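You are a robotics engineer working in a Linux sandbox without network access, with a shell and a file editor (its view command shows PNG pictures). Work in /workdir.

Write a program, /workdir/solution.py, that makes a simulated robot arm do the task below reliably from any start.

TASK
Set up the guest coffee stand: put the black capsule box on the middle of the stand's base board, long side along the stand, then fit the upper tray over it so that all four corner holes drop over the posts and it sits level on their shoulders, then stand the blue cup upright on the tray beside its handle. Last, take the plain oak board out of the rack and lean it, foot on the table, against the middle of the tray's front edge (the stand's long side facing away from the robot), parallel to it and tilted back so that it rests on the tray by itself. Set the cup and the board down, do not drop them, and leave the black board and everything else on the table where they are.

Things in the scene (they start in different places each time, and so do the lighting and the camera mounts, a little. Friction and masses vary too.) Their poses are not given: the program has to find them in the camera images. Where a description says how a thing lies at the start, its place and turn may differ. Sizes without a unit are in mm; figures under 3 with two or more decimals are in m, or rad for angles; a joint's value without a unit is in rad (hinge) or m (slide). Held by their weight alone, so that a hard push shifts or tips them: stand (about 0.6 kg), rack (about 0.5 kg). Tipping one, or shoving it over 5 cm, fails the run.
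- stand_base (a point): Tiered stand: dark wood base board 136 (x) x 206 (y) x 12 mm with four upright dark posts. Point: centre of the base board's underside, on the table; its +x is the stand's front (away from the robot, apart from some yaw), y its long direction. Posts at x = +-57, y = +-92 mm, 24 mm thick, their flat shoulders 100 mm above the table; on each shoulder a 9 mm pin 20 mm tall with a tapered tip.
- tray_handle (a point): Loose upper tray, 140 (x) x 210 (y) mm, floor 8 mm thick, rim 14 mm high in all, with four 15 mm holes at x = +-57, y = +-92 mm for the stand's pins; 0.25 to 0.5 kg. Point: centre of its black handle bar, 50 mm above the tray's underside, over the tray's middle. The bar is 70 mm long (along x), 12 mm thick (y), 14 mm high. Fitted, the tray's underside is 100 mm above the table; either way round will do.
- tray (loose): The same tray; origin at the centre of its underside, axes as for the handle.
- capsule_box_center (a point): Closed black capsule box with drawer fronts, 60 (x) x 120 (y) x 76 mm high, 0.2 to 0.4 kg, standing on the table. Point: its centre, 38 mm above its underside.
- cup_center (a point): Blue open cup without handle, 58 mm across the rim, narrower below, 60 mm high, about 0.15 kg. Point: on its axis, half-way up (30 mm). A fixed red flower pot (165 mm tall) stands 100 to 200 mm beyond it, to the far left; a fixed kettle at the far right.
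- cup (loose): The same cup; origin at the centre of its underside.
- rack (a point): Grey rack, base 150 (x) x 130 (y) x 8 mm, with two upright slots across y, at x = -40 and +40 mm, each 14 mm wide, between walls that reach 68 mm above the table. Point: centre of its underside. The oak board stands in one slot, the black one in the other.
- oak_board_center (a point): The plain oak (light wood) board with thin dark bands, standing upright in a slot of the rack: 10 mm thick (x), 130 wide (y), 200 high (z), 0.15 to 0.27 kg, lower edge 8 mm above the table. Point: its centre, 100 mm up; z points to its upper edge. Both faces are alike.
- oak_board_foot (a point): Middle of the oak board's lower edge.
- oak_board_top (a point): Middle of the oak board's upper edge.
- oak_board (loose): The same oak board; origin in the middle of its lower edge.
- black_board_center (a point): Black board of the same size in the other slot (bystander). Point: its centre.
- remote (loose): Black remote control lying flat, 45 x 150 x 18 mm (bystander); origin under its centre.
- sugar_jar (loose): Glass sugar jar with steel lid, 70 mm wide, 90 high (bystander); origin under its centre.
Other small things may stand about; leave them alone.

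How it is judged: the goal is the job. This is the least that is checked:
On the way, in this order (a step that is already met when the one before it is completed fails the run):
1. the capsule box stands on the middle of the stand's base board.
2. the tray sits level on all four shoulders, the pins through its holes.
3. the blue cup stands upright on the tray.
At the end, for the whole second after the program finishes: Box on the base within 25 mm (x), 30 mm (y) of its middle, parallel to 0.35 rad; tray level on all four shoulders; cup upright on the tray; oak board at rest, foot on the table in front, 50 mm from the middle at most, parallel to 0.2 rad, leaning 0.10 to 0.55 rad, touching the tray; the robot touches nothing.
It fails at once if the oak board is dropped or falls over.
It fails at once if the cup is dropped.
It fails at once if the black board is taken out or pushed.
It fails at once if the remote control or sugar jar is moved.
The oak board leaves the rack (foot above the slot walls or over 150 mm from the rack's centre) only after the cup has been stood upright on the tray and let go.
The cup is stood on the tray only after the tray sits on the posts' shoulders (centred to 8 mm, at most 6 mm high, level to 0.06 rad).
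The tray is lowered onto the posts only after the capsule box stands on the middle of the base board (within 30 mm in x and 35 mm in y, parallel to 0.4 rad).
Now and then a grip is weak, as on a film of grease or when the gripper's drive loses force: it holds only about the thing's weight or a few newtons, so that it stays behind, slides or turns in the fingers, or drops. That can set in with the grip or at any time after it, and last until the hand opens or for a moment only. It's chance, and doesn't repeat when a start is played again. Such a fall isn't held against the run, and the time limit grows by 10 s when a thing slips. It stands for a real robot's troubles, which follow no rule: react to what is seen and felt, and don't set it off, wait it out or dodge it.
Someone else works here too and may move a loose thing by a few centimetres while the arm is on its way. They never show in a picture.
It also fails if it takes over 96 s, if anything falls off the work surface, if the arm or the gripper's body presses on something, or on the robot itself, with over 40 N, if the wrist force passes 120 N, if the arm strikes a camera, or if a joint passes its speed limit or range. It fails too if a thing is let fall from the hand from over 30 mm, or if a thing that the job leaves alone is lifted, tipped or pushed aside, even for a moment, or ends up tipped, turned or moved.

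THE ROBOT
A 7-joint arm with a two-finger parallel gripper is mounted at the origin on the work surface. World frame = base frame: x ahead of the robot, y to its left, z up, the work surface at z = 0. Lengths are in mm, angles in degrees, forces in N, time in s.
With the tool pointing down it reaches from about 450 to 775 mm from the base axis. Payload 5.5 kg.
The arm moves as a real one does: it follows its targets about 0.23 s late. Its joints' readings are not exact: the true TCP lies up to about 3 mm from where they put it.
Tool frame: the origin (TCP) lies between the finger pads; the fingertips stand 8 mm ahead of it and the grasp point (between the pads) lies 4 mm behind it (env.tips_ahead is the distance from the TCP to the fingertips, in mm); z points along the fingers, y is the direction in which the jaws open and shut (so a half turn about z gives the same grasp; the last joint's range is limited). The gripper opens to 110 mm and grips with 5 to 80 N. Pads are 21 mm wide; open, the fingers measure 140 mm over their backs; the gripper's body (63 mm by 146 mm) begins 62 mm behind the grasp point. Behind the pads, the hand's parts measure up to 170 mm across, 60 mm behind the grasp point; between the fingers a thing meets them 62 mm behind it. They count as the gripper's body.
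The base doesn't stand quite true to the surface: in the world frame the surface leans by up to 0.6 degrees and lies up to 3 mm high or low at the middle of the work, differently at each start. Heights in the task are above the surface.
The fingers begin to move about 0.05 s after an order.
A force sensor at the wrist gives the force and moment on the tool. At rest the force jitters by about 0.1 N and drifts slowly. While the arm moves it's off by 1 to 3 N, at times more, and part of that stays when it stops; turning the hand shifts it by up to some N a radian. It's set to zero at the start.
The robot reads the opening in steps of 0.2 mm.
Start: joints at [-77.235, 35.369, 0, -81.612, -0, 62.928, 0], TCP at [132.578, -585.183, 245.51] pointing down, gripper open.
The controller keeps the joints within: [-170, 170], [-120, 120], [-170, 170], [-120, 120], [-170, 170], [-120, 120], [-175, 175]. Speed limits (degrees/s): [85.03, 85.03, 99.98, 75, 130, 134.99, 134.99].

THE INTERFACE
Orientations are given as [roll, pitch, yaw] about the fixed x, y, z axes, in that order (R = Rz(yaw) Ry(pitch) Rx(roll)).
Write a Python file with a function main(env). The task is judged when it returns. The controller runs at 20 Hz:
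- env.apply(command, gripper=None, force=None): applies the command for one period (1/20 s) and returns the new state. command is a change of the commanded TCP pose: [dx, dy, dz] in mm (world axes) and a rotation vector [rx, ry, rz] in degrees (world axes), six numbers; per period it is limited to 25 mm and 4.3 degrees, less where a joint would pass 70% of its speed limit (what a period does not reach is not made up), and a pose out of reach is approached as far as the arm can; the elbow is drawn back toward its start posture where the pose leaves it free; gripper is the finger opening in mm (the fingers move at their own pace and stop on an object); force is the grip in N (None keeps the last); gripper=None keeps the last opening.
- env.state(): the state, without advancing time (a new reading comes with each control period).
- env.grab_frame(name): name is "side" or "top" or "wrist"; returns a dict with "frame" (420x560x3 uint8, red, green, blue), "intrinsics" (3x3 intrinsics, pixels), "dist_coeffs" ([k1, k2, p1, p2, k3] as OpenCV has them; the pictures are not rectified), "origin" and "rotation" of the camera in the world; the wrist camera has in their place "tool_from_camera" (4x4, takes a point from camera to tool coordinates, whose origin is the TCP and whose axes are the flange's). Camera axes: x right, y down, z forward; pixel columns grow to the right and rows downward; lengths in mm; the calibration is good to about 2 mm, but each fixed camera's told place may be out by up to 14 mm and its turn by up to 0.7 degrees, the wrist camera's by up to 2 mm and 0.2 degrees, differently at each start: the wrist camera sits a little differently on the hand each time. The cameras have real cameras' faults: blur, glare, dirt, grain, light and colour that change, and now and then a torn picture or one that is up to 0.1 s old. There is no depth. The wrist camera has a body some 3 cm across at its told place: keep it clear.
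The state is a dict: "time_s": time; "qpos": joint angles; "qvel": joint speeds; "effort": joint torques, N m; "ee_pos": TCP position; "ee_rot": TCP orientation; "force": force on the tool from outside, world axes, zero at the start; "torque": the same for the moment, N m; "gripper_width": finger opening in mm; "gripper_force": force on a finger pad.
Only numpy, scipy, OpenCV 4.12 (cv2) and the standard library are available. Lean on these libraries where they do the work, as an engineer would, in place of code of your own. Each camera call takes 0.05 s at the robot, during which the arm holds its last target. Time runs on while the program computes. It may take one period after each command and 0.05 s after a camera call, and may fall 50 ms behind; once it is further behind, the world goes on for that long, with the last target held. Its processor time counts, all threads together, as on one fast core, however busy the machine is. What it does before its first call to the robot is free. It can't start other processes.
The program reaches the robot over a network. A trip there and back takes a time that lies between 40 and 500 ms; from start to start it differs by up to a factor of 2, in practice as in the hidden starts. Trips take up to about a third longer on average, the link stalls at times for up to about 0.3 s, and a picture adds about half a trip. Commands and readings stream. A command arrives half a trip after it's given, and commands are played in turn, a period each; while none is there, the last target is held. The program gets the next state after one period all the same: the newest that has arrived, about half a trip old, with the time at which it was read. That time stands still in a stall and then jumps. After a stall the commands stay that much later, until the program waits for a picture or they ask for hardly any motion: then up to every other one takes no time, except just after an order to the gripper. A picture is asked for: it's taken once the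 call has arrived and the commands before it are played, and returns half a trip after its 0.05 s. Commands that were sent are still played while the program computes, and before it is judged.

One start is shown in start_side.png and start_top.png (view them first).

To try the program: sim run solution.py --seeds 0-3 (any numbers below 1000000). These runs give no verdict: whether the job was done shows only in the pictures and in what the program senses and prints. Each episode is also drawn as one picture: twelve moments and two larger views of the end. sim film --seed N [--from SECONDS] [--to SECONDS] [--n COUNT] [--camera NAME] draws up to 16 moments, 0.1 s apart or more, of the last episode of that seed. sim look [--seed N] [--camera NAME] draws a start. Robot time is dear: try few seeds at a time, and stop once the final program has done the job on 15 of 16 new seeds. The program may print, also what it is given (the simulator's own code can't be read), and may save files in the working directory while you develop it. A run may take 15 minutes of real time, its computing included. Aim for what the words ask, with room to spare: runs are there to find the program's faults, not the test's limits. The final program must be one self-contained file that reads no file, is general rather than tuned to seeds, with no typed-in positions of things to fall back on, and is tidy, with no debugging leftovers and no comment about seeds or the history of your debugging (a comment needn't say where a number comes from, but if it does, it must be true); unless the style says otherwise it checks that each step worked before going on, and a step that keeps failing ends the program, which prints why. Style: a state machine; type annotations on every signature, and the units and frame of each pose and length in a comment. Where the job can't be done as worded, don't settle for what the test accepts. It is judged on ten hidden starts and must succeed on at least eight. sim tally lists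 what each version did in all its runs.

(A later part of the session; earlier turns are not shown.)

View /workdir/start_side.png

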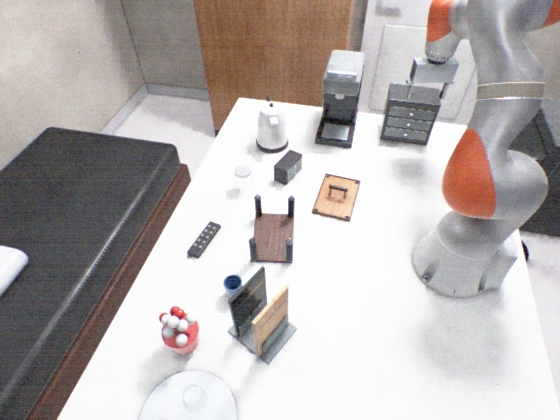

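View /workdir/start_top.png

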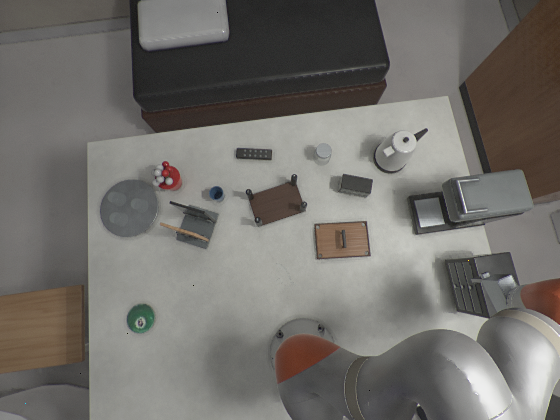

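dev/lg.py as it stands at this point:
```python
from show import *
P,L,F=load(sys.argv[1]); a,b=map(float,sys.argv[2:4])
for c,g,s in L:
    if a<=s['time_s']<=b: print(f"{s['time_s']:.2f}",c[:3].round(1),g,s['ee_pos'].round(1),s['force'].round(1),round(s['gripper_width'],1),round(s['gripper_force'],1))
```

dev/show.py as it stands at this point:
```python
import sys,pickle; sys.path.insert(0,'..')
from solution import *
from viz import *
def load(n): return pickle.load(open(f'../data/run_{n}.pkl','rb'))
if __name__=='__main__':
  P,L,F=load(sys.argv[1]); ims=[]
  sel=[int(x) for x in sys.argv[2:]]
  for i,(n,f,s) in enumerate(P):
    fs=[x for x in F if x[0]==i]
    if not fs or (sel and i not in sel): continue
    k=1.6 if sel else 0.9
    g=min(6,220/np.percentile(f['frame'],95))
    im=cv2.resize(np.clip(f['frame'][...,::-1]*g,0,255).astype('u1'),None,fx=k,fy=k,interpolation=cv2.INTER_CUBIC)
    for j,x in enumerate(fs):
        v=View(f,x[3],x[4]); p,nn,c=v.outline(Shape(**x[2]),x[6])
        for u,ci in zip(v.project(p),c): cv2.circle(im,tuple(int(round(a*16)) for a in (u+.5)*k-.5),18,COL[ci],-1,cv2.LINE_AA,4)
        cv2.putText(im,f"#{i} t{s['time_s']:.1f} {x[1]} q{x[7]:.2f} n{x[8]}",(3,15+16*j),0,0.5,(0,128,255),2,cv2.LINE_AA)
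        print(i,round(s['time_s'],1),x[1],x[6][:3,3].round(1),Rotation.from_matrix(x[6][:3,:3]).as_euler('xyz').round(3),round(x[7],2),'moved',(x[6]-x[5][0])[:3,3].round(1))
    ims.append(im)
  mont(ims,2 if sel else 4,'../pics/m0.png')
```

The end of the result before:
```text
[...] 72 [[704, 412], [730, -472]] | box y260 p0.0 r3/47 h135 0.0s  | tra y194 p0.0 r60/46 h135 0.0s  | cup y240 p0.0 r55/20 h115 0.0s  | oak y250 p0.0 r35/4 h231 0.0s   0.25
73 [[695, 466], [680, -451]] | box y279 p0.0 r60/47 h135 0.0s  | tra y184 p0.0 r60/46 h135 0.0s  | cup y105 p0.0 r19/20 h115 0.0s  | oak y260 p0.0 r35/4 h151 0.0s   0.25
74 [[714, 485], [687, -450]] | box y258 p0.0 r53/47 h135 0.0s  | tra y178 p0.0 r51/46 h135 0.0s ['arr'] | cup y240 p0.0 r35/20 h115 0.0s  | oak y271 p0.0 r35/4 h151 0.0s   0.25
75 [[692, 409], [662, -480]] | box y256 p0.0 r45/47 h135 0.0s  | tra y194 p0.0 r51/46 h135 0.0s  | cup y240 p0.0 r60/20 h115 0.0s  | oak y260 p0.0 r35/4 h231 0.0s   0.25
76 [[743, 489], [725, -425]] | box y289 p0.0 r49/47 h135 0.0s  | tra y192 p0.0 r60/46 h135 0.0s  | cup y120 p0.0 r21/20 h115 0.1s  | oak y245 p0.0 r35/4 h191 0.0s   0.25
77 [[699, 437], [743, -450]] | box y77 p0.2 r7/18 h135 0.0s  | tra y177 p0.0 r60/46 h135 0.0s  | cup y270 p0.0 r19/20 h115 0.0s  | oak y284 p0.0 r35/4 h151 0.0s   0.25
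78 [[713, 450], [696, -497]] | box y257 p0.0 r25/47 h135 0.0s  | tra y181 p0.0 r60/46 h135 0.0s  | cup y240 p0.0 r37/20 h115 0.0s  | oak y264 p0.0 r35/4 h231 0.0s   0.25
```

```bash
cd /workdir && sim run dev/rec.py --seeds 304 2>&1 | tail -30
```

```text
seed 304: ran (70.98 s, 3.13 s of it while the program computed)
  peaks (forces smoothed over 0.04 s; joint_speed as a share of its limit): {'wrist_N': 31.02, 'joint_speed': 0.58}
  printed:
     22.8 s  box: touched down +2.7 mm from the expected height
       at box [ 0.7  0.6 15.4] -0.028 0.0
     26.6 s  box: in place
     39.9 s  tray: touched down +2.7 mm from the expected height
       at tray [1.00e-01 1.30e+00 1.04e+02] -0.001 0.013
     41.9 s  tray: in place
     53.1 s  cup: touched down -4.6 mm from the expected height
       at cup [-1.9 54.8  8.3] 0.524 0.0
     55.0 s  cup: in place
     66.1 s  oak board: touched down -2.1 mm from the expected height
       at oak board [ 53.1   3.8 194.4] 0.003 0.261
     69.6 s  oak board: in place
     69.6 s  the stand is set up
    cpu 6.4 BOX:0.81 BOX:0.93 STAND:0.72 STAND:0.69 BOX_ON_STAND:0.74 TRAY:0.84 TRAY:0.91 TRAY_HELD:0.86 TRAY_HELD:0.87 TRAY_HELD:0.64 TRAY_HELD:0.87 STAND:0.74 TRAY_ON_STAND:0.94 CUP:0.71 CUP:0.65 TRAY_ON_STAND:0.92 REMOTE:0.00 CUP_ON_TRAY:0.92 RACK:0.67 OAK:0.74 RACK:0.63 OAK:0.66 TRAY_ON_STAND:0.81 REMOTE:0.80 OAK:0.66
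    /workdir/data/run_296192.pkl
seed 304 drawn, picture: /workdir/pics/film_91_304.png
1 run
```

```bash
cd /workdir/dev && python3 lg.py 296192 0 23 | awk 'NR%6==0' | cut -c1-170; cd ..; sim film --seed 304 --from 7 --to 19 --n 12 --camera side
```

```text
3.67 [ 0.  0. 21.] None [ 132.6 -585.1  249.5] [-0.2  0.2 -2.1] 110.4 0.0
3.96 [0.  0.  8.1] None [ 132.9 -586.4  310.4] [ 0.8 -0.3 -1.1] 110.4 0.0
4.23 [6.7 8.9 0. ] None [ 132.9 -586.7  392.2] [ 0.8 -0.1  1.6] 110.4 0.0
4.57 [10.6 14.   0. ] None [ 140.4 -575.   418. ] [-0.8 -1.3  0.4] 110.4 0.0
4.88 [10.6 14.   0. ] None [ 177.9 -527.   420.2] [-0.  -1.9  0.1] 110.4 0.0
5.12 [7.  9.3 0. ] None [ 228.8 -461.1  420.5] [1.1 0.5 0.2] 110.4 0.0
5.47 [ 2.5 -0.8 -1.9] None [ 301.9 -364.3  420.3] [1.6 0.6 0. ] 110.4 0.0
5.78 [ 7.7 -2.3 -5.7] None [ 337.2 -315.6  419.7] [1.2 1.8 0.3] 82.9 0.0
6.07 [ 7.8 -2.3 -5.8] None [ 360.5 -314.1  406.2] [ 1.7 -1.  -1. ] 80.0 0.0
6.38 [ 7.9 -2.4 -5.9] None [ 404.4 -326.6  374.4] [0.6 0.1 0.5] 80.0 0.0
6.67 [ 8.  -2.4 -5.9] None [ 451.1 -340.5  339.9] [ 1.5  0.1 -0.3] 80.0 0.0
6.91 [ 5.7 -1.7 -4.2] None [ 488.1 -351.5  312.6] [1.2 0.2 0.2] 80.0 0.0
7.27 [  0.   0. -19.] None [ 543.5 -368.   271.4] [ 1.1 -0.7 -0.4] 80.0 0.0
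7.58 [0. 0. 0.] None [ 573.2 -376.5  248.8] [ 0.9 -0.2  1.6] 80.0 0.0
7.87 [0. 0. 0.] None [ 579.4 -378.2  214.4] [-0.   0.3 -1.6] 80.0 0.0
8.57 [0. 0. 0.] None [ 580.  -378.3  206. ] [-0.4 -0.1  0. ] 80.0 0.0
8.97 [-0.  -0.4  0. ] None [ 579.9 -378.2  215.8] [-1.  -0.2 -1.2] 80.0 0.0
9.27 [-0.1 -0.9  0. ] None [ 580.1 -379.3  240.6] [-0.2 -0.   0.1] 80.0 0.0
9.57 [-0.1 -0.9  0. ] None [ 579.5 -383.4  243.6] [-1.   0.8 -1. ] 80.0 0.0
9.87 [-0.1 -0.9  0. ] None [ 578.9 -388.3  243.8] [ 0.2 -0.  -0.6] 80.0 0.0
10.18 [-0.1 -0.9  0. ] None [ 578.4 -393.6  243.9] [ 0.3  0.2 -0. ] 80.0 0.0
10.47 [-0.1 -0.9  0. ] None [ 578.  -397.6  244. ] [ 0.9 -0.1  0.3] 80.0 0.0
10.77 [-0.1 -0.9  0. ] None [ 577.5 -402.3  244. ] [ 1.  -0.6 -0.3] 80.0 0.0
11.08 [-0.1 -0.9  0. ] None [ 577.  -407.7  244. ] [-0.5  0.5 -0.4] 80.0 0.0
11.37 [-0.  -0.2  0. ] None [ 576.4 -412.7  244. ] [ 1.1  0.5 -0.3] 80.0 0.0
11.68 [  0.    0.  -17.5] None [ 576.  -417.1  244. ] [ 0.9 -0.3  0.1] 80.0 0.0
11.98 [ 0.   0.  -6.1] None [ 576.5 -418.5  215.7] [0.6 0.3 2.4] 80.0 0.0
12.28 [0. 0. 0.] None [ 576.5 -418.7  133.1] [ 0.3  0.3 -2.5] 80.0 0.0
12.57 [0. 0. 0.] None [ 575.9 -418.3  105.4] [ 0.9  0.4 -0.3] 80.0 0.0
13.18 [-0.   0.1 -0.1] None [ 575.9 -418.3  102.6] [0.8 0.4 0.3] 80.0 0.0
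13.48 [ 0.   0.  -1.2] None [ 575.9 -414.8  100.3] [0.6 0.6 0.2] 80.0 0.0
13.78 [ 0.   0.  -1.2] None [ 575.8 -413.8   95.9] [0.7 0.5 0.3] 80.0 0.0
14.08 [ 0.   0.  -1.2] None [ 575.8 -413.7   88.6] [1.  0.4 0.4] 80.0 0.0
14.38 [ 0.   0.  -1.3] None [ 575.8 -413.7   81.3] [1.3 0.7 0.2] 80.0 0.0
14.68 [ 0.   0.  -1.2] None [ 575.8 -413.7   73.9] [ 0.8  0.7 -0.1] 80.0 0.0
14.97 [ 0.   0.  -1.2] None [ 575.8 -413.7   66.5] [1.4 0.8 0.3] 80.0 0.0
15.28 [ 0.   0.  -0.8] None [ 575.9 -413.7   58.9] [0.8 0.8 0. ] 80.0 0.0
15.58 [0. 0. 0.] None [ 575.8 -413.7   52.2] [0.7 0.6 0.3] 80.0 0.0
15.88 [0. 0. 0.] None [ 575.8 -413.7   50.2] [ 0.8  0.5 -0.1] 80.0 0.0
16.18 [0.  0.  2.2] None [ 575.8 -413.8   50. ] [0.8 0.5 0.6] 59.8 40.0
16.47 [0.  0.  2.8] None [ 575.6 -413.6   53.5] [ 1.3  0.8 -4.2] 59.8 40.0
16.77 [ 0.   0.  16.5] None [ 575.7 -413.7   77.1] [ 0.1  0.7 -3.1] 59.8 40.0
17.08 [0.  0.  6.8] None [ 576.4 -414.2  143.1] [ 0.5  0.7 -2.7] 59.8 40.0
17.38 [-2.2  6.5  0. ] None [ 576.4 -414.1  213.9] [ 0.7  0.8 -0.3] 59.8 40.0
17.68 [-3.8 11.3  0. ] None [ 570.2 -396.5  229.4] [ 1.8 -0.5 -3.4] 59.8 40.0
17.98 [-4.8 14.3  0. ] None [ 552.4 -341.3  231. ] [ 2.  -0.1 -1.5] 59.8 40.0
18.28 [-5.3 15.6  0. ] None [ 527.3 -265.   231.3] [-0.2  1.2 -2.6] 59.8 40.0
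18.58 [-5.3 15.6  0. ] None [ 497.5 -174.7  231.4] [ 0.4  1.7 -3.8] 59.8 40.0
18.88 [-3.6 10.5  0. ] None [466.9 -83.5 231.3] [-1.   0.  -3.5] 59.8 40.0
19.18 [  0.    0.  -16.5] None [4.379e+02 1.000e-01 2.311e+02] [-0.5  1.8 -3.6] 59.8 40.0
19.48 [0. 0. 0.] None [427.6  26.6 211.8] [-0.1  2.1 -3.5] 59.8 40.0
19.76 [0. 0. 0.] None [426.3  29.1 199.6] [ 0.6  0.9 -2.9] 59.8 40.0
20.29 [ 0.   0.  -1.8] None [426.3  29.  198. ] [ 0.   1.7 -2.1] 59.8 40.0
20.58 [ 0.   0.  -5.5] None [428.3  23.5 194. ] [ 0.9  0.5 -1.5] 59.8 40.0
20.89 [ 0.   0.  -5.5] None [428.8  22.6 169.5] [ 1.  1. -2.] 59.8 40.0
21.18 [ 0.   0.  -5.5] None [428.8  22.5 139.7] [ 0.6  0.2 -2.9] 59.8 40.0
21.49 [ 0.  0. -3.] None [428.9  22.5 105. ] [ 0.4  1.4 -2.8] 59.8 40.0
21.78 [0. 0. 0.] None [428.6  22.5  78.2] [ 1.2  0.7 -3. ] 59.8 40.0
22.08 [ 0.   0.  -0.3] None [428.6  22.5  70.7] [ 0.7  0.8 -2.3] 60.0 20.0
22.39 [ 0.   0.  -0.8] None [428.6  22.5  69.4] [ 0.7  1.  -2.4] 60.0 20.0
22.69 [ 0.   0.  -0.8] None [428.6  22.5  65.9] [ 0.5  0.8 -2.1] 60.0 20.0
22.98 [0. 0. 0.] None [428.7  22.5  61.6] [-2.5  0.5 24.5] 60.0 20.0
picture: /workdir/pics/part_2_304.png
```

```bash
cd /workdir && awk 'length>120' solution.py; sim run solution.py --seeds 400-403 2>&1 | tail -80
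```

```text
seed 400: ran (60.94 s, 0.89 s of it while the program computed)
  peaks (forces smoothed over 0.04 s; joint_speed as a share of its limit): {'wrist_N': 35.86, 'joint_speed': 0.53}
  printed:
     14.2 s  box: touched down +0.8 mm from the expected height
     17.9 s  box: in place
     29.5 s  tray: touched down +2.9 mm from the expected height
     31.6 s  tray: in place
     42.0 s  cup: touched down -0.4 mm from the expected height
     43.9 s  cup: in place
     56.0 s  oak board: touched down -1.0 mm from the expected height
     59.5 s  oak board: in place
     59.5 s  the stand is set up
seed 401: ran (60.09 s, 0.65 s of it while the program computed)
  peaks (forces smoothed over 0.04 s; joint_speed as a share of its limit): {'wrist_N': 33.61, 'joint_speed': 0.58}; upsets: ['capsule_box was moved 19 mm at 4.8 s']
  printed:
     13.8 s  box: touched down +1.9 mm from the expected height
     17.1 s  box: in place
     29.6 s  tray: touched down +2.8 mm from the expected height
     32.4 s  tray: in place
     37.2 s  cup: LOCATE failed: the arm does not reach its target
     46.8 s  cup: GRASP failed: the arm does not reach its target
     51.4 s  cup: RECOVER failed: the arm does not reach its target
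     55.0 s  cup: RECOVER failed: the arm does not reach its target
     58.7 s  cup: RECOVER failed: the arm does not reach its target
     58.7 s  giving up: the cup step failed 5 times
seed 402: ran (57.51 s, 0.44 s of it while the program computed)
  peaks (forces smoothed over 0.04 s; joint_speed as a share of its limit): {'wrist_N': 34.45, 'joint_speed': 0.58}; upsets: ['capsule_box was moved 20 mm at 3.9 s']
  printed:
     13.9 s  box: touched down +0.4 mm from the expected height
     17.3 s  box: in place
     28.5 s  tray: touched down +2.8 mm from the expected height
     30.4 s  tray: in place
     40.7 s  cup: touched down -2.9 mm from the expected height
     42.6 s  cup: in place
     53.5 s  oak board: touched down -2.7 mm from the expected height
     56.1 s  oak board: in place
     56.1 s  the stand is set up
seed 403: ran (59.02 s, 1.47 s of it while the program computed)
  peaks (forces smoothed over 0.04 s; joint_speed as a share of its limit): {'wrist_N': 34.05, 'joint_speed': 0.53}; upsets: ['capsule_box was moved 28 mm at 5.0 s']
  printed:
     14.5 s  box: touched down -1.1 mm from the expected height
     17.8 s  box: in place
     29.4 s  tray: touched down +2.2 mm from the expected height
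     31.3 s  tray: in place
     41.7 s  cup: touched down +0.5 mm from the expected height
     43.8 s  cup: in place
     55.0 s  oak board: touched down -1.7 mm from the expected height
     57.6 s  oak board: in place
     57.6 s  the stand is set up
seed 400 drawn, picture: /workdir/pics/film_95_400.png
seed 401 drawn, picture: /workdir/pics/film_95_401.png
seed 402 drawn, picture: /workdir/pics/film_95_402.png
seed 403 drawn, picture: /workdir/pics/film_95_403.png
4 run
```

View /workdir/pics/film_95_401.png

```bash
cd /workdir && sim run dev/rec.py --seeds 401 2>&1 | tail -30; cat dev/lg.py
```

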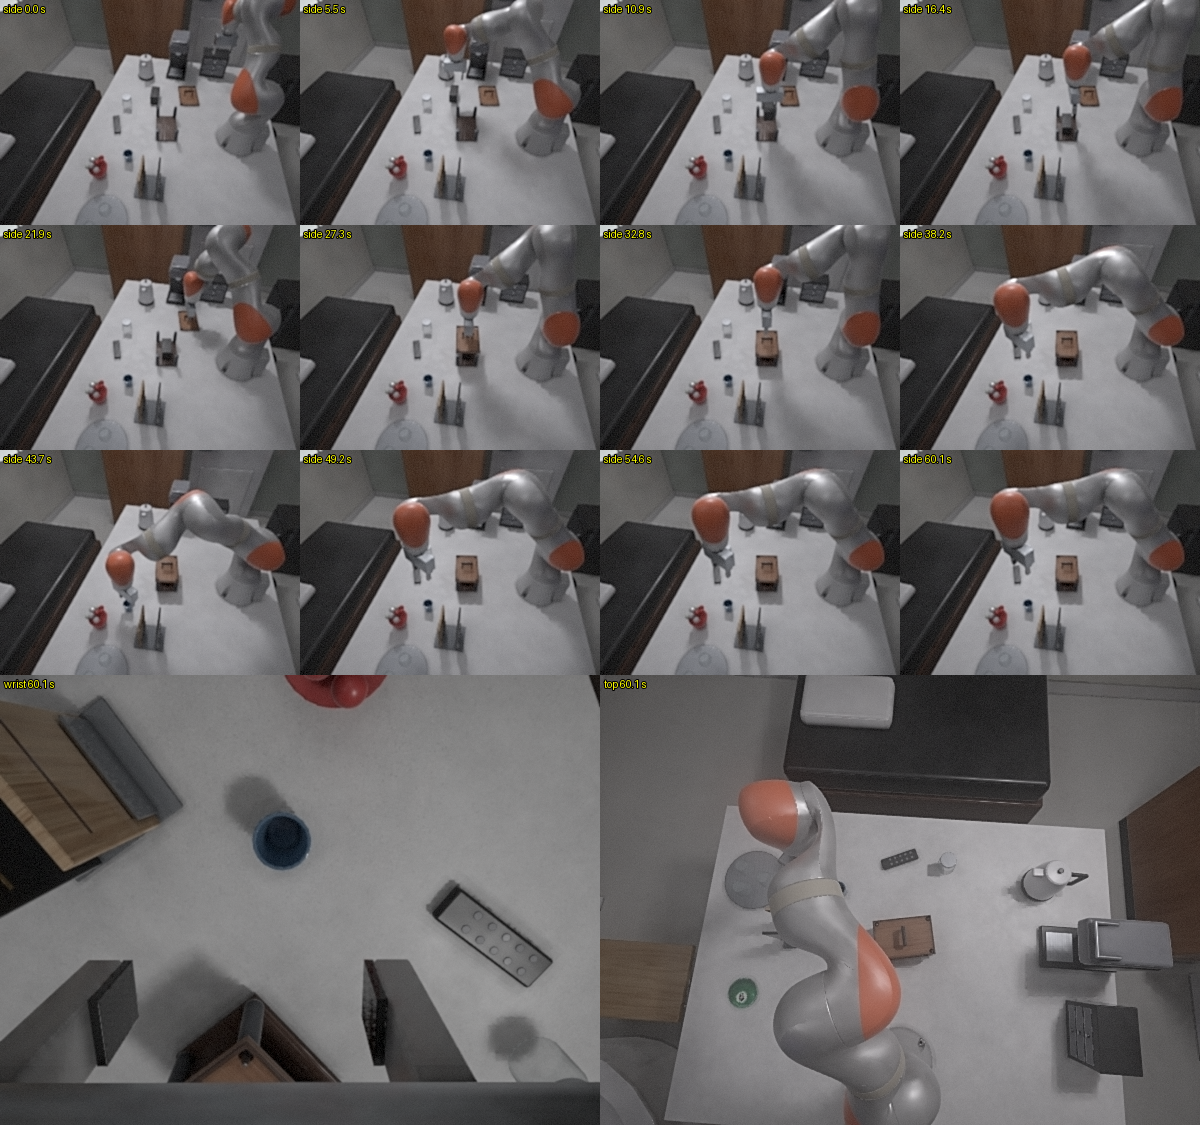

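```text
seed 401: ran (82.01 s, 1.14 s of it while the program computed)
  peaks (forces smoothed over 0.04 s; joint_speed as a share of its limit): {'wrist_N': 33.48, 'joint_speed': 0.56}; upsets: ['capsule_box was moved 19 mm at 5.1 s']
  printed:
     14.2 s  box: touched down +1.9 mm from the expected height
       at box [ 0.6  2.1 13.1] 0.007 0.0
     17.5 s  box: in place
     29.5 s  tray: touched down +3.3 mm from the expected height
     34.0 s  tray: VERIFY failed: the arm does not reach its target
       at tray [  2.1   0.5 104.3] 0.001 0.015
       at tray [  2.4   1.  103.8] 0.001 0.016
     41.6 s  tray: in place
     46.4 s  cup: LOCATE failed: the arm does not reach its target
     57.6 s  cup: GRASP failed: the arm does not reach its target
     62.2 s  cup: RECOVER failed: the arm does not reach its target
     75.4 s  cup: GRASP failed: the arm does not reach its target
     80.6 s  cup: RECOVER failed: the arm does not reach its target
     80.6 s  giving up: the cup step failed 5 times
    cpu 5.8 BOX:0.86 BOX:0.94 STAND:0.58 STAND:0.78 BOX_ON_STAND:0.76 TRAY:0.74 TRAY:0.87 TRAY_HELD:0.88 TRAY_HELD:0.88 TRAY_HELD:0.78 TRAY_HELD:0.87 STAND:0.83 TRAY:0.45 TRAY_ON_STAND:0.94 TRAY_ON_STAND:0.94 TRAY_ON_STAND:0.95 CUP:0.67 CUP:0.63 CUP:0.72 CUP:0.64 CUP:0.49
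    /workdir/data/run_315987.pkl
seed 401 drawn, picture: /workdir/pics/film_96_401.png
1 run
from show import *
P,L,F=load(sys.argv[1]); a,b=map(float,sys.argv[2:4])
for c,g,s in L:
    if a<=s['time_s']<=b: print(f"{s['time_s']:.2f}",c[:3].round(1),g,s['ee_pos'].round(1),s['force'].round(1),round(s['gripper_width'],1),round(s['gripper_force'],1))
```

```bash
cd /workdir/dev && cat > t16.py <<'E'
from show import *
np.set_printoptions(suppress=True,linewidth=200)
P,L,F=load(sys.argv[1]); a,b=map(float,sys.argv[2:4])
s0=P[0][2]; T=pose_from_rpy(s0['ee_pos'],s0['ee_rot'])
for i,(c,g,s) in enumerate(L):
    T=pose(T[:3,3]+c[:3],np.radians(c[3:]))@shifted(T,-T[:3,3]); M=pose_from_rpy(s['ee_pos'],s['ee_rot'])
    if a<=s['time_s']<=b and i%int(sys.argv[4])==0: print(f"{s['time_s']:.2f}",c.round(2),(M-T)[:3,3].round(2),np.degrees(turn_between(T,M)).round(2),np.round(s['qpos'],1),round(mismatch(T,M),2))
E
python3 t16.py 315987 26 47 3
```

```text
26.13 [0. 0. 0. 0. 0. 0.] [ 1.97 -0.65  0.52] [ 0.03  0.09 -0.  ] [   0.1   19.2    0.5 -118.1   -0.2   42.8   -9. ] 2.4
26.28 [0. 0. 0. 0. 0. 0.] [ 1.98 -0.66  0.5 ] [0.03 0.09 0.  ] [   0.1   19.2    0.5 -118.1   -0.2   42.8   -9. ] 2.41
26.58 [0. 0. 0. 0. 0. 0.] [ 2.01 -0.66  0.52] [0.03 0.09 0.  ] [   0.1   19.2    0.5 -118.1   -0.2   42.8   -9. ] 2.42
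26.73 [ 5.52  1.09  0.   -0.01  0.03 -0.02] [-8.96 -2.85  0.52] [0.04 0.03 0.04] [   0.1   19.2    0.5 -118.1   -0.2   42.8   -9. ] 9.58
26.88 [ 4.98  0.98  0.   -0.    0.03 -0.02] [-24.09  -5.79   0.52] [ 0.05 -0.05  0.1 ] [   0.2   19.7    0.5 -117.4   -0.2   43.1   -8.8] 25.12
27.03 [ 0.    0.   -1.38  0.    0.   -0.  ] [-15.69  -4.21   1.97] [ 0.05 -0.01  0.07] [   0.5   21.     0.5 -115.3   -0.2   43.9   -8.4] 16.59
27.18 [ 0.   0.  -5.5 -0.  -0.   0. ] [-4.88 -2.07 14.03] [0.03 0.03 0.03] [   0.7   22.2    0.5 -113.5   -0.3   44.5   -8.1] 15.15
27.33 [ 0.    0.   -1.69  0.    0.    0.  ] [ 0.08 -1.1  17.72] [0.03 0.07 0.01] [   0.9   23.3    0.5 -112.9   -0.3   44.1   -7.9] 17.94
27.48 [0. 0. 0. 0. 0. 0.] [ 1.47 -0.77  8.63] [ 0.03  0.09 -0.  ] [   0.9   24.5    0.5 -112.9   -0.3   42.9   -7.9] 9.04
27.63 [0. 0. 0. 0. 0. 0.] [ 1.82 -0.71  3.16] [ 0.03  0.1  -0.  ] [   0.9   25.1    0.5 -113.1   -0.3   42.1   -7.9] 3.99
27.78 [ 0.    0.   -0.27  0.    0.    0.  ] [ 1.91 -0.67  1.7 ] [ 0.03  0.1  -0.  ] [   0.9   25.3    0.5 -113.1   -0.3   41.9   -7.9] 2.91
27.93 [ 0.    0.   -0.67  0.    0.    0.  ] [ 1.99 -0.67  2.66] [ 0.03  0.09 -0.  ] [   0.9   25.4    0.5 -113.1   -0.3   41.8   -7.9] 3.65
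28.08 [ 0.   0.  -0.8  0.   0.   0. ] [ 1.98 -0.65  4.1 ] [ 0.03  0.09 -0.  ] [   0.9   25.5    0.5 -113.1   -0.3   41.6   -7.9] 4.86
28.23 [ 0.   0.  -0.8  0.   0.   0. ] [ 1.98 -0.64  4.92] [0.03 0.09 0.  ] [   1.    25.7    0.5 -113.2   -0.3   41.4   -7.9] 5.59
28.38 [ 0.   0.  -0.8  0.   0.   0. ] [ 1.98 -0.63  5.03] [0.03 0.09 0.  ] [   1.    26.     0.5 -113.2   -0.3   41.1   -7.9] 5.7
28.53 [ 0.   0.  -0.8  0.   0.   0. ] [ 2.01 -0.66  5.11] [ 0.03  0.09 -0.  ] [   1.    26.2    0.4 -113.3   -0.3   40.8   -7.9] 5.78
28.68 [ 0.   0.  -0.8  0.   0.   0. ] [ 2.   -0.67  5.26] [ 0.03  0.09 -0.  ] [   1.    26.5    0.4 -113.4   -0.3   40.5   -7.9] 5.92
28.82 [ 0.   0.  -0.8  0.   0.   0. ] [ 1.96 -0.67  5.26] [ 0.03  0.1  -0.  ] [   1.    26.8    0.4 -113.4   -0.3   40.1   -7.9] 5.91
28.97 [ 0.   0.  -0.8  0.   0.   0. ] [ 1.97 -0.66  5.38] [ 0.03  0.1  -0.  ] [   1.    27.     0.4 -113.5   -0.3   39.8   -7.9] 6.03
29.13 [ 0.   0.  -0.8  0.   0.   0. ] [ 2.   -0.67  5.14] [ 0.03  0.09 -0.  ] [   1.    27.3    0.4 -113.6   -0.3   39.4   -7.9] 5.8
29.28 [ 0.   0.  -0.8  0.   0.   0. ] [ 1.97 -0.65  5.12] [ 0.03  0.1  -0.  ] [   1.    27.6    0.4 -113.6   -0.3   39.1   -7.9] 5.78
29.38 [ 0.   0.  -0.8  0.   0.   0. ] [ 1.99 -0.7   5.94] [ 0.02  0.09 -0.  ] [   1.    27.8    0.4 -113.6   -0.3   38.9   -7.9] 6.56
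29.58 [0. 0. 0. 0. 0. 0.] [ 0.21 -0.04  0.58] [ 0.   -0.02 -0.01] [   1.1   28.1    0.3 -113.7   -0.3   38.5   -7.9] 0.68
29.73 [0. 0. 0. 0. 0. 0.] [ 0.8  -0.19 -0.49] [ 0.02  0.01 -0.  ] [   1.    28.3    0.3 -113.6   -0.2   38.4   -8. ] 1.0
29.88 [ 0.   0.   2.5  0.  -0.  -0. ] [ 1.58 -0.49 -2.38] [0.02 0.06 0.  ] [   1.    28.3    0.3 -113.4   -0.2   38.7   -8. ] 3.07
30.03 [ 0.  0. 10.  0.  0.  0.] [  1.88  -0.61 -24.25] [ 0.03  0.08 -0.  ] [   1.    28.3    0.3 -113.3   -0.2   38.8   -8. ] 24.55
30.18 [0.   0.   3.75 0.   0.   0.  ] [  1.96  -0.64 -35.39] [ 0.03  0.11 -0.  ] [   1.    27.4    0.3 -113.1   -0.2   39.9   -8.1] 35.74
30.32 [ 0.  0. 14.  0.  0.  0.] [  2.27  -0.66 -40.87] [ 0.03  0.09 -0.  ] [   0.9   25.6    0.4 -112.6   -0.2   42.2   -8.1] 41.19
30.48 [0.   0.   9.33 0.   0.   0.  ] [  2.24  -0.65 -70.95] [ 0.03  0.1  -0.  ] [   0.9   23.8    0.3 -112.1   -0.2   44.6   -8.1] 71.26
30.62 [0. 0. 0. 0. 0. 0.] [  2.84  -0.68 -44.12] [ 0.02  0.11 -0.01] [   0.9   20.9    0.4 -110.8   -0.1   48.8   -8.1] 44.51
30.77 [0. 0. 0. 0. 0. 0.] [  2.97  -0.63 -14.66] [ 0.03  0.04 -0.  ] [   0.9   18.1    0.4 -109.3   -0.1   52.9   -8.1] 15.1
30.93 [0. 0. 0. 0. 0. 0.] [ 2.42 -0.65 -4.06] [ 0.03  0.06 -0.  ] [   0.9   17.2    0.3 -108.8   -0.1   54.4   -8.1] 4.94
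31.08 [0. 0. 0. 0. 0. 0.] [ 2.15 -0.66 -0.67] [ 0.03  0.08 -0.01] [   1.    16.9    0.3 -108.6   -0.1   54.9   -8.2] 2.56
31.23 [0. 0. 0. 0. 0. 0.] [ 2.08 -0.66  0.2 ] [ 0.03  0.08 -0.  ] [   1.    16.8    0.3 -108.5   -0.1   55.1   -8.2] 2.42
31.38 [0. 0. 0. 0. 0. 0.] [ 2.05 -0.68  0.46] [ 0.03  0.08 -0.01] [   1.    16.8    0.3 -108.5   -0.1   55.1   -8.2] 2.44
31.53 [0. 0. 0. 0. 0. 0.] [ 2.06 -0.66  0.57] [0.03 0.08 0.  ] [   1.    16.8    0.3 -108.5   -0.1   55.1   -8.2] 2.46
31.68 [0. 0. 0. 0. 0. 0.] [ 2.05 -0.65  0.57] [0.03 0.08 0.  ] [   1.    16.8    0.3 -108.5   -0.1   55.1   -8.2] 2.45
31.82 [0. 0. 0. 0. 0. 0.] [ 2.06 -0.66  0.58] [ 0.03  0.08 -0.  ] [   1.    16.8    0.3 -108.5   -0.1   55.1   -8.2] 2.47
31.98 [0. 0. 0. 0. 0. 0.] [ 2.06 -0.66  0.6 ] [ 0.03  0.08 -0.  ] [   1.    16.7    0.3 -108.5   -0.1   55.1   -8.2] 2.47
32.13 [0. 0. 0. 0. 0. 0.] [ 2.05 -0.67  0.57] [ 0.03  0.08 -0.  ] [   1.    16.8    0.3 -108.5   -0.1   55.1   -8.2] 2.46
32.27 [0. 0. 0. 0. 0. 0.] [ 2.04 -0.67  0.56] [ 0.03  0.09 -0.01] [   1.    16.8    0.2 -108.5   -0.1   55.1   -8.2] 2.45
32.43 [0. 0. 0. 0. 0. 0.] [ 2.06 -0.67  0.59] [ 0.03  0.08 -0.01] [   1.    16.8    0.2 -108.5   -0.1   55.1   -8.2] 2.47
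32.58 [0. 0. 0. 0. 0. 0.] [ 2.05 -0.65  0.59] [0.03 0.08 0.  ] [   1.    16.8    0.2 -108.5   -0.    55.1   -8.2] 2.47
32.73 [0. 0. 0. 0. 0. 0.] [ 2.06 -0.67  0.59] [ 0.03  0.08 -0.  ] [   1.1   16.7    0.2 -108.5   -0.    55.1   -8.2] 2.47
32.88 [0. 0. 0. 0. 0. 0.] [ 2.05 -0.64  0.58] [0.03 0.08 0.  ] [   1.1   16.8    0.2 -108.5   -0.    55.1   -8.2] 2.45
33.02 [0. 0. 0. 0. 0. 0.] [ 2.03 -0.65  0.56] [ 0.03  0.09 -0.  ] [   1.1   16.8    0.2 -108.5   -0.    55.1   -8.2] 2.44
33.17 [0. 0. 0. 0. 0. 0.] [ 2.04 -0.65  0.55] [ 0.03  0.09 -0.  ] [   1.1   16.8    0.2 -108.5   -0.    55.1   -8.2] 2.45
33.33 [0. 0. 0. 0. 0. 0.] [ 2.06 -0.69  0.55] [ 0.03  0.08 -0.01] [   1.1   16.8    0.2 -108.5   -0.    55.1   -8.2] 2.47
33.48 [0. 0. 0. 0. 0. 0.] [ 2.04 -0.67  0.56] [ 0.03  0.09 -0.  ] [   1.1   16.8    0.2 -108.5   -0.    55.1   -8.2] 2.46
33.63 [0. 0. 0. 0. 0. 0.] [ 2.06 -0.65  0.58] [ 0.03  0.08 -0.  ] [   1.1   16.8    0.2 -108.5   -0.    55.1   -8.2] 2.46
33.78 [0. 0. 0. 0. 0. 0.] [ 2.06 -0.68  0.58] [ 0.03  0.08 -0.01] [   1.1   16.8    0.2 -108.5   -0.    55.1   -8.2] 2.48
33.93 [0. 0. 0. 0. 0. 0.] [ 2.06 -0.65  0.56] [0.03 0.08 0.  ] [   1.1   16.8    0.2 -108.5   -0.    55.1   -8.2] 2.46
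34.08 [0. 0. 0. 0. 0. 0.] [ 2.05 -0.65  0.58] [0.03 0.08 0.  ] [   1.1   16.7    0.2 -108.5   -0.    55.1   -8.2] 2.45
34.23 [-0.48  0.3  16.92  0.   -0.1   0.  ] [  3.38  -1.49 -47.76] [ 0.02  0.36 -0.  ] [   1.1   16.7    0.1 -108.5   -0.    55.1   -8.2] 48.86
34.38 [0. 0. 0. 0. 0. 0.] [  3.26  -1.39 -41.77] [ 0.02  0.39 -0.  ] [   1.1   15.7    0.2 -107.8   -0.    56.9   -8.2] 42.94
34.53 [0. 0. 0. 0. 0. 0.] [  3.18  -0.9  -15.13] [ 0.03  0.14 -0.  ] [   1.2   13.6    0.2 -106.1   -0.    60.5   -8.1] 15.87
34.68 [0. 0. 0. 0. 0. 0.] [ 2.53 -0.74 -4.28] [ 0.03  0.09 -0.  ] [   1.2   12.7    0.2 -105.4   -0.    62.    -8.1] 5.26
34.83 [0. 0. 0. 0. 0. 0.] [ 2.2  -0.72 -0.84] [ 0.03  0.08 -0.  ] [   1.2   12.4    0.2 -105.2   -0.    62.5   -8.1] 2.69
34.98 [0. 0. 0. 0. 0. 0.] [ 2.09 -0.68  0.13] [ 0.03  0.09 -0.01] [   1.2   12.4    0.2 -105.1   -0.    62.6   -8.1] 2.44
35.13 [0. 0. 0. 0. 0. 0.] [ 2.07 -0.66  0.46] [ 0.03  0.08 -0.  ] [   1.2   12.3    0.1 -105.1   -0.    62.6   -8.1] 2.45
35.28 [0. 0. 0. 0. 0. 0.] [ 2.03 -0.66  0.55] [ 0.03  0.09 -0.  ] [   1.2   12.3    0.1 -105.1   -0.    62.7   -8.1] 2.44
35.43 [0. 0. 0. 0. 0. 0.] [ 2.08 -0.67  0.59] [ 0.03  0.08 -0.  ] [   1.2   12.3    0.1 -105.1   -0.    62.6   -8.1] 2.48
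35.58 [0. 0. 0. 0. 0. 0.] [ 2.04 -0.68  0.56] [ 0.03  0.09 -0.  ] [   1.2   12.3    0.1 -105.1   -0.    62.7   -8.1] 2.45
35.73 [0. 0. 0. 0. 0. 0.] [ 2.04 -0.67  0.54] [ 0.03  0.09 -0.  ] [   1.2   12.3    0.1 -105.1    0.    62.7   -8.1] 2.46
35.88 [0. 0. 0. 0. 0. 0.] [ 2.06 -0.66  0.57] [ 0.03  0.09 -0.  ] [   1.3   12.3    0.1 -105.1    0.    62.7   -8.1] 2.47
36.03 [0. 0. 0. 0. 0. 0.] [ 2.07 -0.67  0.6 ] [ 0.03  0.08 -0.  ] [   1.3   12.3    0.1 -105.1    0.    62.7   -8.1] 2.47
36.17 [0. 0. 0. 0. 0. 0.] [ 2.04 -0.67  0.57] [ 0.03  0.09 -0.  ] [   1.3   12.3    0.1 -105.1    0.    62.7   -8.1] 2.46
36.51 [0. 0. 0. 0. 0. 0.] [ 2.01 -0.66  0.55] [ 0.03  0.09 -0.  ] [   1.3   12.3    0.1 -105.1    0.    62.7   -8.1] 2.43
36.83 [ 0.82  0.23 -8.63  0.38 -0.17  0.1 ] [ 0.42 -1.12 17.86] [-0.73  0.42 -0.2 ] [   1.3   12.3    0.1 -105.1    0.    62.7   -8.1] 20.17
36.98 [0. 0. 0. 0. 0. 0.] [ 1.01 -0.91 12.89] [-0.5   0.31 -0.13] [   1.1   12.6    0.1 -105.5    0.3   61.8   -8.4] 14.53
37.13 [0. 0. 0. 0. 0. 0.] [ 1.64 -0.77  4.98] [-0.17  0.18 -0.04] [   0.9   13.2    0.1 -106.1    0.6   60.5   -8.9] 5.96
37.28 [0. 0. 0. 0. 0. 0.] [ 1.89 -0.71  1.9 ] [-0.03  0.12 -0.02] [   0.9   13.4    0.1 -106.4    0.8   60.    -9.1] 3.11
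37.42 [0. 0. 0. 0. 0. 0.] [ 2.01 -0.69  0.98] [ 0.01  0.1  -0.01] [   0.8   13.5    0.1 -106.4    0.8   59.9   -9.1] 2.59
37.58 [0. 0. 0. 0. 0. 0.] [ 2.02 -0.69  0.68] [ 0.02  0.09 -0.  ] [   0.8   13.5    0.2 -106.5    0.8   59.8   -9.1] 2.48
37.73 [0. 0. 0. 0. 0. 0.] [ 2.06 -0.67  0.62] [ 0.02  0.08 -0.  ] [   0.8   13.5    0.2 -106.5    0.9   59.8   -9.1] 2.47
37.88 [0. 0. 0. 0. 0. 0.] [ 2.05 -0.66  0.55] [ 0.03  0.09 -0.  ] [   0.8   13.5    0.2 -106.5    0.9   59.8   -9.1] 2.46
38.03 [0. 0. 0. 0. 0. 0.] [ 2.04 -0.68  0.58] [ 0.03  0.08 -0.  ] [   0.8   13.5    0.2 -106.5    0.9   59.8   -9.1] 2.46
38.18 [0. 0. 0. 0. 0. 0.] [ 2.05 -0.69  0.59] [ 0.03  0.08 -0.01] [   0.8   13.5    0.2 -106.5    0.9   59.8   -9.1] 2.47
38.33 [0. 0. 0. 0. 0. 0.] [ 2.05 -0.66  0.56] [ 0.03  0.09 -0.01] [   0.8   13.5    0.2 -106.5    0.9   59.8   -9.1] 2.46
38.48 [0. 0. 0. 0. 0. 0.] [ 2.07 -0.65  0.6 ] [0.03 0.08 0.  ] [   0.8   13.5    0.2 -106.5    0.9   59.8   -9.1] 2.47
38.62 [0. 0. 0. 0. 0. 0.] [ 2.06 -0.68  0.58] [ 0.03  0.08 -0.  ] [   0.8   13.5    0.2 -106.5    0.9   59.8   -9.1] 2.47
38.78 [0. 0. 0. 0. 0. 0.] [ 2.05 -0.65  0.57] [ 0.03  0.08 -0.  ] [   0.8   13.5    0.2 -106.5    0.9   59.8   -9.1] 2.46
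38.84 [0. 0. 0. 0. 0. 0.] [ 2.04 -0.66  0.57] [ 0.03  0.09 -0.  ] [   0.8   13.5    0.2 -106.5    0.9   59.8   -9.1] 2.46
39.08 [0. 0. 0. 0. 0. 0.] [ 2.05 -0.67  0.57] [ 0.03  0.09 -0.  ] [   0.8   13.5    0.2 -106.5    0.9   59.8   -9.1] 2.47
39.42 [0. 0. 0. 0. 0. 0.] [ 2.06 -0.67  0.57] [ 0.03  0.08 -0.  ] [   0.8   13.5    0.2 -106.5    0.8   59.8   -9.1] 2.47
39.57 [ 0.  0. 21.  0.  0.  0.] [  1.98  -0.69 -41.14] [ 0.03  0.1  -0.01] [   0.8   13.5    0.2 -106.4    0.8   59.8   -9.1] 41.46
39.71 [0.   0.   2.33 0.   0.   0.  ] [  2.09  -0.65 -55.92] [ 0.03  0.15 -0.  ] [   0.8   12.6    0.2 -105.4    0.8   61.8   -9.1] 56.36
39.87 [0. 0. 0. 0. 0. 0.] [  3.    -0.66 -23.25] [ 0.03  0.06 -0.  ] [   0.8   10.7    0.2 -102.6    0.8   66.5   -9. ] 23.62
40.01 [0. 0. 0. 0. 0. 0.] [ 2.58 -0.63 -7.58] [0.03 0.05 0.  ] [   0.8    9.8    0.2 -101.2    0.8   68.7   -9. ] 8.19
40.16 [0. 0. 0. 0. 0. 0.] [ 2.24 -0.65 -1.83] [0.03 0.07 0.  ] [   0.8    9.5    0.2 -100.7    0.8   69.6   -9. ] 3.16
40.32 [0. 0. 0. 0. 0. 0.] [ 2.1  -0.65 -0.07] [ 0.03  0.08 -0.  ] [   0.8    9.4    0.2 -100.5    0.8   69.8   -9. ] 2.43
40.47 [0. 0. 0. 0. 0. 0.] [ 2.08 -0.67  0.39] [ 0.03  0.08 -0.  ] [   0.8    9.4    0.2 -100.5    0.8   69.9   -9. ] 2.44
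40.62 [0. 0. 0. 0. 0. 0.] [ 2.05 -0.65  0.52] [0.03 0.08 0.  ] [   0.8    9.4    0.2 -100.5    0.8   69.9   -9. ] 2.44
40.77 [0. 0. 0. 0. 0. 0.] [ 2.05 -0.64  0.57] [ 0.03  0.08 -0.  ] [   0.8    9.4    0.2 -100.5    0.8   69.9   -9. ] 2.45
40.92 [0. 0. 0. 0. 0. 0.] [ 2.06 -0.66  0.58] [ 0.03  0.08 -0.  ] [   0.8    9.3    0.2 -100.5    0.8   69.9   -9. ] 2.46
41.07 [0. 0. 0. 0. 0. 0.] [ 2.05 -0.65  0.56] [0.03 0.09 0.  ] [   0.8    9.4    0.2 -100.5    0.8   69.9   -9. ] 2.46
41.22 [0. 0. 0. 0. 0. 0.] [ 2.04 -0.69  0.56] [ 0.03  0.08 -0.  ] [   0.8    9.4    0.2 -100.5    0.8   69.9   -9. ] 2.46
41.37 [0. 0. 0. 0. 0. 0.] [ 2.06 -0.65  0.58] [ 0.03  0.08 -0.  ] [   0.8    9.4    0.2 -100.5    0.8   69.9   -9. ] 2.47
41.67 [0. 0. 0. 0. 0. 0.] [ 2.04 -0.66  0.57] [ 0.03  0.09 -0.  ] [   0.8    9.4    0.2 -100.5    0.8   69.9   -9. ] 2.46
41.82 [ 5.04  7.68 -5.08 -0.02  0.01  1.46] [ -7.94 -15.87  10.65] [ 0.07  0.06 -2.89] [   0.8    9.4    0.2 -100.5    0.8   69.9   -9. ] 28.26
41.97 [ 10.08  15.37 -10.16  -0.05   0.01   2.92] [-29.57 -49.23  32.62] [ 0.15  0.03 -9.2 ] [   1.2   10.     0.5 -100.2    0.7   69.5   -9.3] 90.13
42.12 [ 10.08  15.37 -10.16  -0.05   0.01   2.92] [-45.87 -75.57  50.09] [  0.18   0.   -14.08] [  2.6  12.6   1.8 -99.    0.3  68.1 -10.4] 138.49
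42.27 [ 9.85 15.03 -9.93 -0.05 -0.    2.85] [-51.27 -86.    57.08] [  0.12   0.02 -15.9 ] [  5.   17.5   3.8 -96.3  -0.7  66.1 -12.5] 156.87
42.41 [ 8.95 13.65 -9.02 -0.04 -0.01  2.59] [-52.11 -88.54  59.02] [  0.09   0.05 -16.29] [  7.7  23.4   5.7 -92.3  -2.1  64.4 -15.2] 161.14
42.57 [ 7.68 11.71 -7.74 -0.03 -0.01  2.22] [-45.86 -79.02  53.13] [  0.07   0.09 -14.51] [ 10.8  30.4   7.5 -86.7  -4.   63.3 -18.9] 143.68
42.60 [ 4.9   7.47 -4.94 -0.02 -0.01  1.42] [-58.08 -97.51  65.46] [  0.14   0.12 -18.04] [ 11.4  31.8   7.8 -85.3  -4.4  63.2 -19.7] 178.25
42.87 [ 1.35  2.06 -1.36 -0.01 -0.    0.39] [-25.57 -45.18  30.73] [ 0.06  0.13 -8.33] [ 15.5  41.9   9.5 -75.2  -6.9  63.6 -25.8] 82.14
43.02 [0. 0. 0. 0. 0. 0.] [-11.66 -23.02  15.84] [ 0.01  0.11 -4.19] [ 17.1  45.6   9.8 -70.9  -7.7  64.2 -28.4] 41.26
43.17 [0. 0. 0. 0. 0. 0.] [-2.81 -8.56  6.09] [-0.01  0.09 -1.51] [ 18.2  48.    9.8 -68.   -8.   64.7 -30.3] 14.83
43.31 [0. 0. 0. 0. 0. 0.] [ 0.45 -3.29  2.28] [-0.04  0.09 -0.5 ] [ 18.8  48.9   9.4 -66.9  -7.8  64.9 -31.1] 5.36
43.47 [0. 0. 0. 0. 0. 0.] [ 1.61 -1.38  1.02] [-0.05  0.08 -0.14] [ 19.2  49.2   8.9 -66.5  -7.5  64.9 -31.6] 2.79
43.62 [0. 0. 0. 0. 0. 0.] [ 1.94 -0.87  0.69] [-0.05  0.08 -0.04] [ 19.5  49.3   8.4 -66.4  -7.   64.9 -31.9] 2.49
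43.77 [0. 0. 0. 0. 0. 0.] [ 2.   -0.73  0.59] [-0.05  0.08 -0.02] [ 19.8  49.3   7.9 -66.3  -6.6  64.9 -32.2] 2.45
43.92 [0. 0. 0. 0. 0. 0.] [ 2.05 -0.7   0.57] [-0.05  0.08 -0.01] [ 20.   49.3   7.5 -66.3  -6.3  64.9 -32.4] 2.47
44.07 [0. 0. 0. 0. 0. 0.] [ 2.04 -0.65  0.56] [-0.05  0.08 -0.  ] [ 20.3  49.2   7.  -66.3  -5.9  64.8 -32.6] 2.45
44.21 [0. 0. 0. 0. 0. 0.] [ 2.05 -0.67  0.57] [-0.05  0.08 -0.  ] [ 20.5  49.2   6.6 -66.3  -5.6  64.8 -32.8] 2.46
44.36 [0. 0. 0. 0. 0. 0.] [ 2.07 -0.66  0.56] [-0.05  0.07 -0.01] [ 20.7  49.2   6.2 -66.3  -5.2  64.8 -33. ] 2.47
44.52 [0. 0. 0. 0. 0. 0.] [ 2.05 -0.69  0.56] [-0.05  0.08 -0.  ] [ 20.9  49.2   5.8 -66.3  -4.9  64.8 -33.2] 2.47
44.67 [0. 0. 0. 0. 0. 0.] [ 2.04 -0.62  0.56] [-0.05  0.08  0.  ] [ 21.1  49.2   5.5 -66.3  -4.6  64.8 -33.3] 2.44
44.82 [0. 0. 0. 0. 0. 0.] [ 2.04 -0.67  0.55] [-0.05  0.08 -0.  ] [ 21.2  49.2   5.2 -66.3  -4.4  64.8 -33.5] 2.46
44.97 [0. 0. 0. 0. 0. 0.] [ 2.04 -0.64  0.56] [-0.05  0.08 -0.  ] [ 21.4  49.2   4.9 -66.3  -4.1  64.8 -33.6] 2.44
45.12 [0. 0. 0. 0. 0. 0.] [ 2.04 -0.63  0.57] [-0.05  0.08 -0.  ] [ 21.6  49.1   4.6 -66.3  -3.9  64.8 -33.8] 2.44
45.22 [0. 0. 0. 0. 0. 0.] [ 2.04 -0.68  0.57] [-0.05  0.08 -0.01] [ 21.7  49.1   4.4 -66.3  -3.7  64.8 -33.9] 2.46
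45.42 [0. 0. 0. 0. 0. 0.] [ 2.06 -0.66  0.58] [-0.05  0.07 -0.  ] [ 21.8  49.1   4.1 -66.3  -3.4  64.7 -34. ] 2.47
45.56 [0. 0. 0. 0. 0. 0.] [ 2.03 -0.68  0.55] [-0.05  0.08 -0.  ] [ 21.9  49.1   3.9 -66.3  -3.3  64.7 -34.1] 2.45
45.72 [0. 0. 0. 0. 0. 0.] [ 2.06 -0.71  0.54] [-0.05  0.08 -0.  ] [ 22.1  49.1   3.6 -66.3  -3.1  64.7 -34.2] 2.48
45.87 [0. 0. 0. 0. 0. 0.] [ 2.04 -0.67  0.55] [-0.05  0.08 -0.  ] [ 22.2  49.1   3.4 -66.3  -2.9  64.7 -34.3] 2.45
46.02 [0. 0. 0. 0. 0. 0.] [ 2.05 -0.64  0.58] [-0.04  0.07 -0.  ] [ 22.3  49.1   3.2 -66.3  -2.7  64.7 -34.4] 2.45
46.17 [0. 0. 0. 0. 0. 0.] [ 2.05 -0.68  0.56] [-0.05  0.08 -0.01] [ 22.4  49.1   3.  -66.3  -2.6  64.7 -34.5] 2.47
46.30 [0. 0. 0. 0. 0. 0.] [ 2.05 -0.66  0.57] [-0.05  0.08 -0.01] [ 22.5  49.1   2.9 -66.3  -2.4  64.7 -34.6] 2.46
46.46 [0. 0. 0. 0. 0. 0.] [ 2.04 -0.67  0.55] [-0.05  0.08 -0.  ] [ 22.6  49.1   2.7 -66.3  -2.3  64.7 -34.7] 2.46
46.61 [ 0.   0.  12.6  0.   0.   0. ] [  2.02  -0.63 -24.65] [-0.05  0.08 -0.  ] [ 22.7  49.1   2.6 -66.3  -2.1  64.7 -34.7] 24.98
46.77 [ 0.    0.   20.29  0.    0.    0.  ] [  2.    -0.71 -81.99] [-0.05  0.09 -0.  ] [ 22.7  49.    2.4 -66.3  -2.   64.8 -34.8] 82.29
46.88 [0.   0.   7.69 0.   0.   0.  ] [   1.9    -0.72 -110.21] [-0.07  0.12 -0.  ] [ 22.8  48.6   2.3 -66.   -1.9  65.6 -34.9] 110.6
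```

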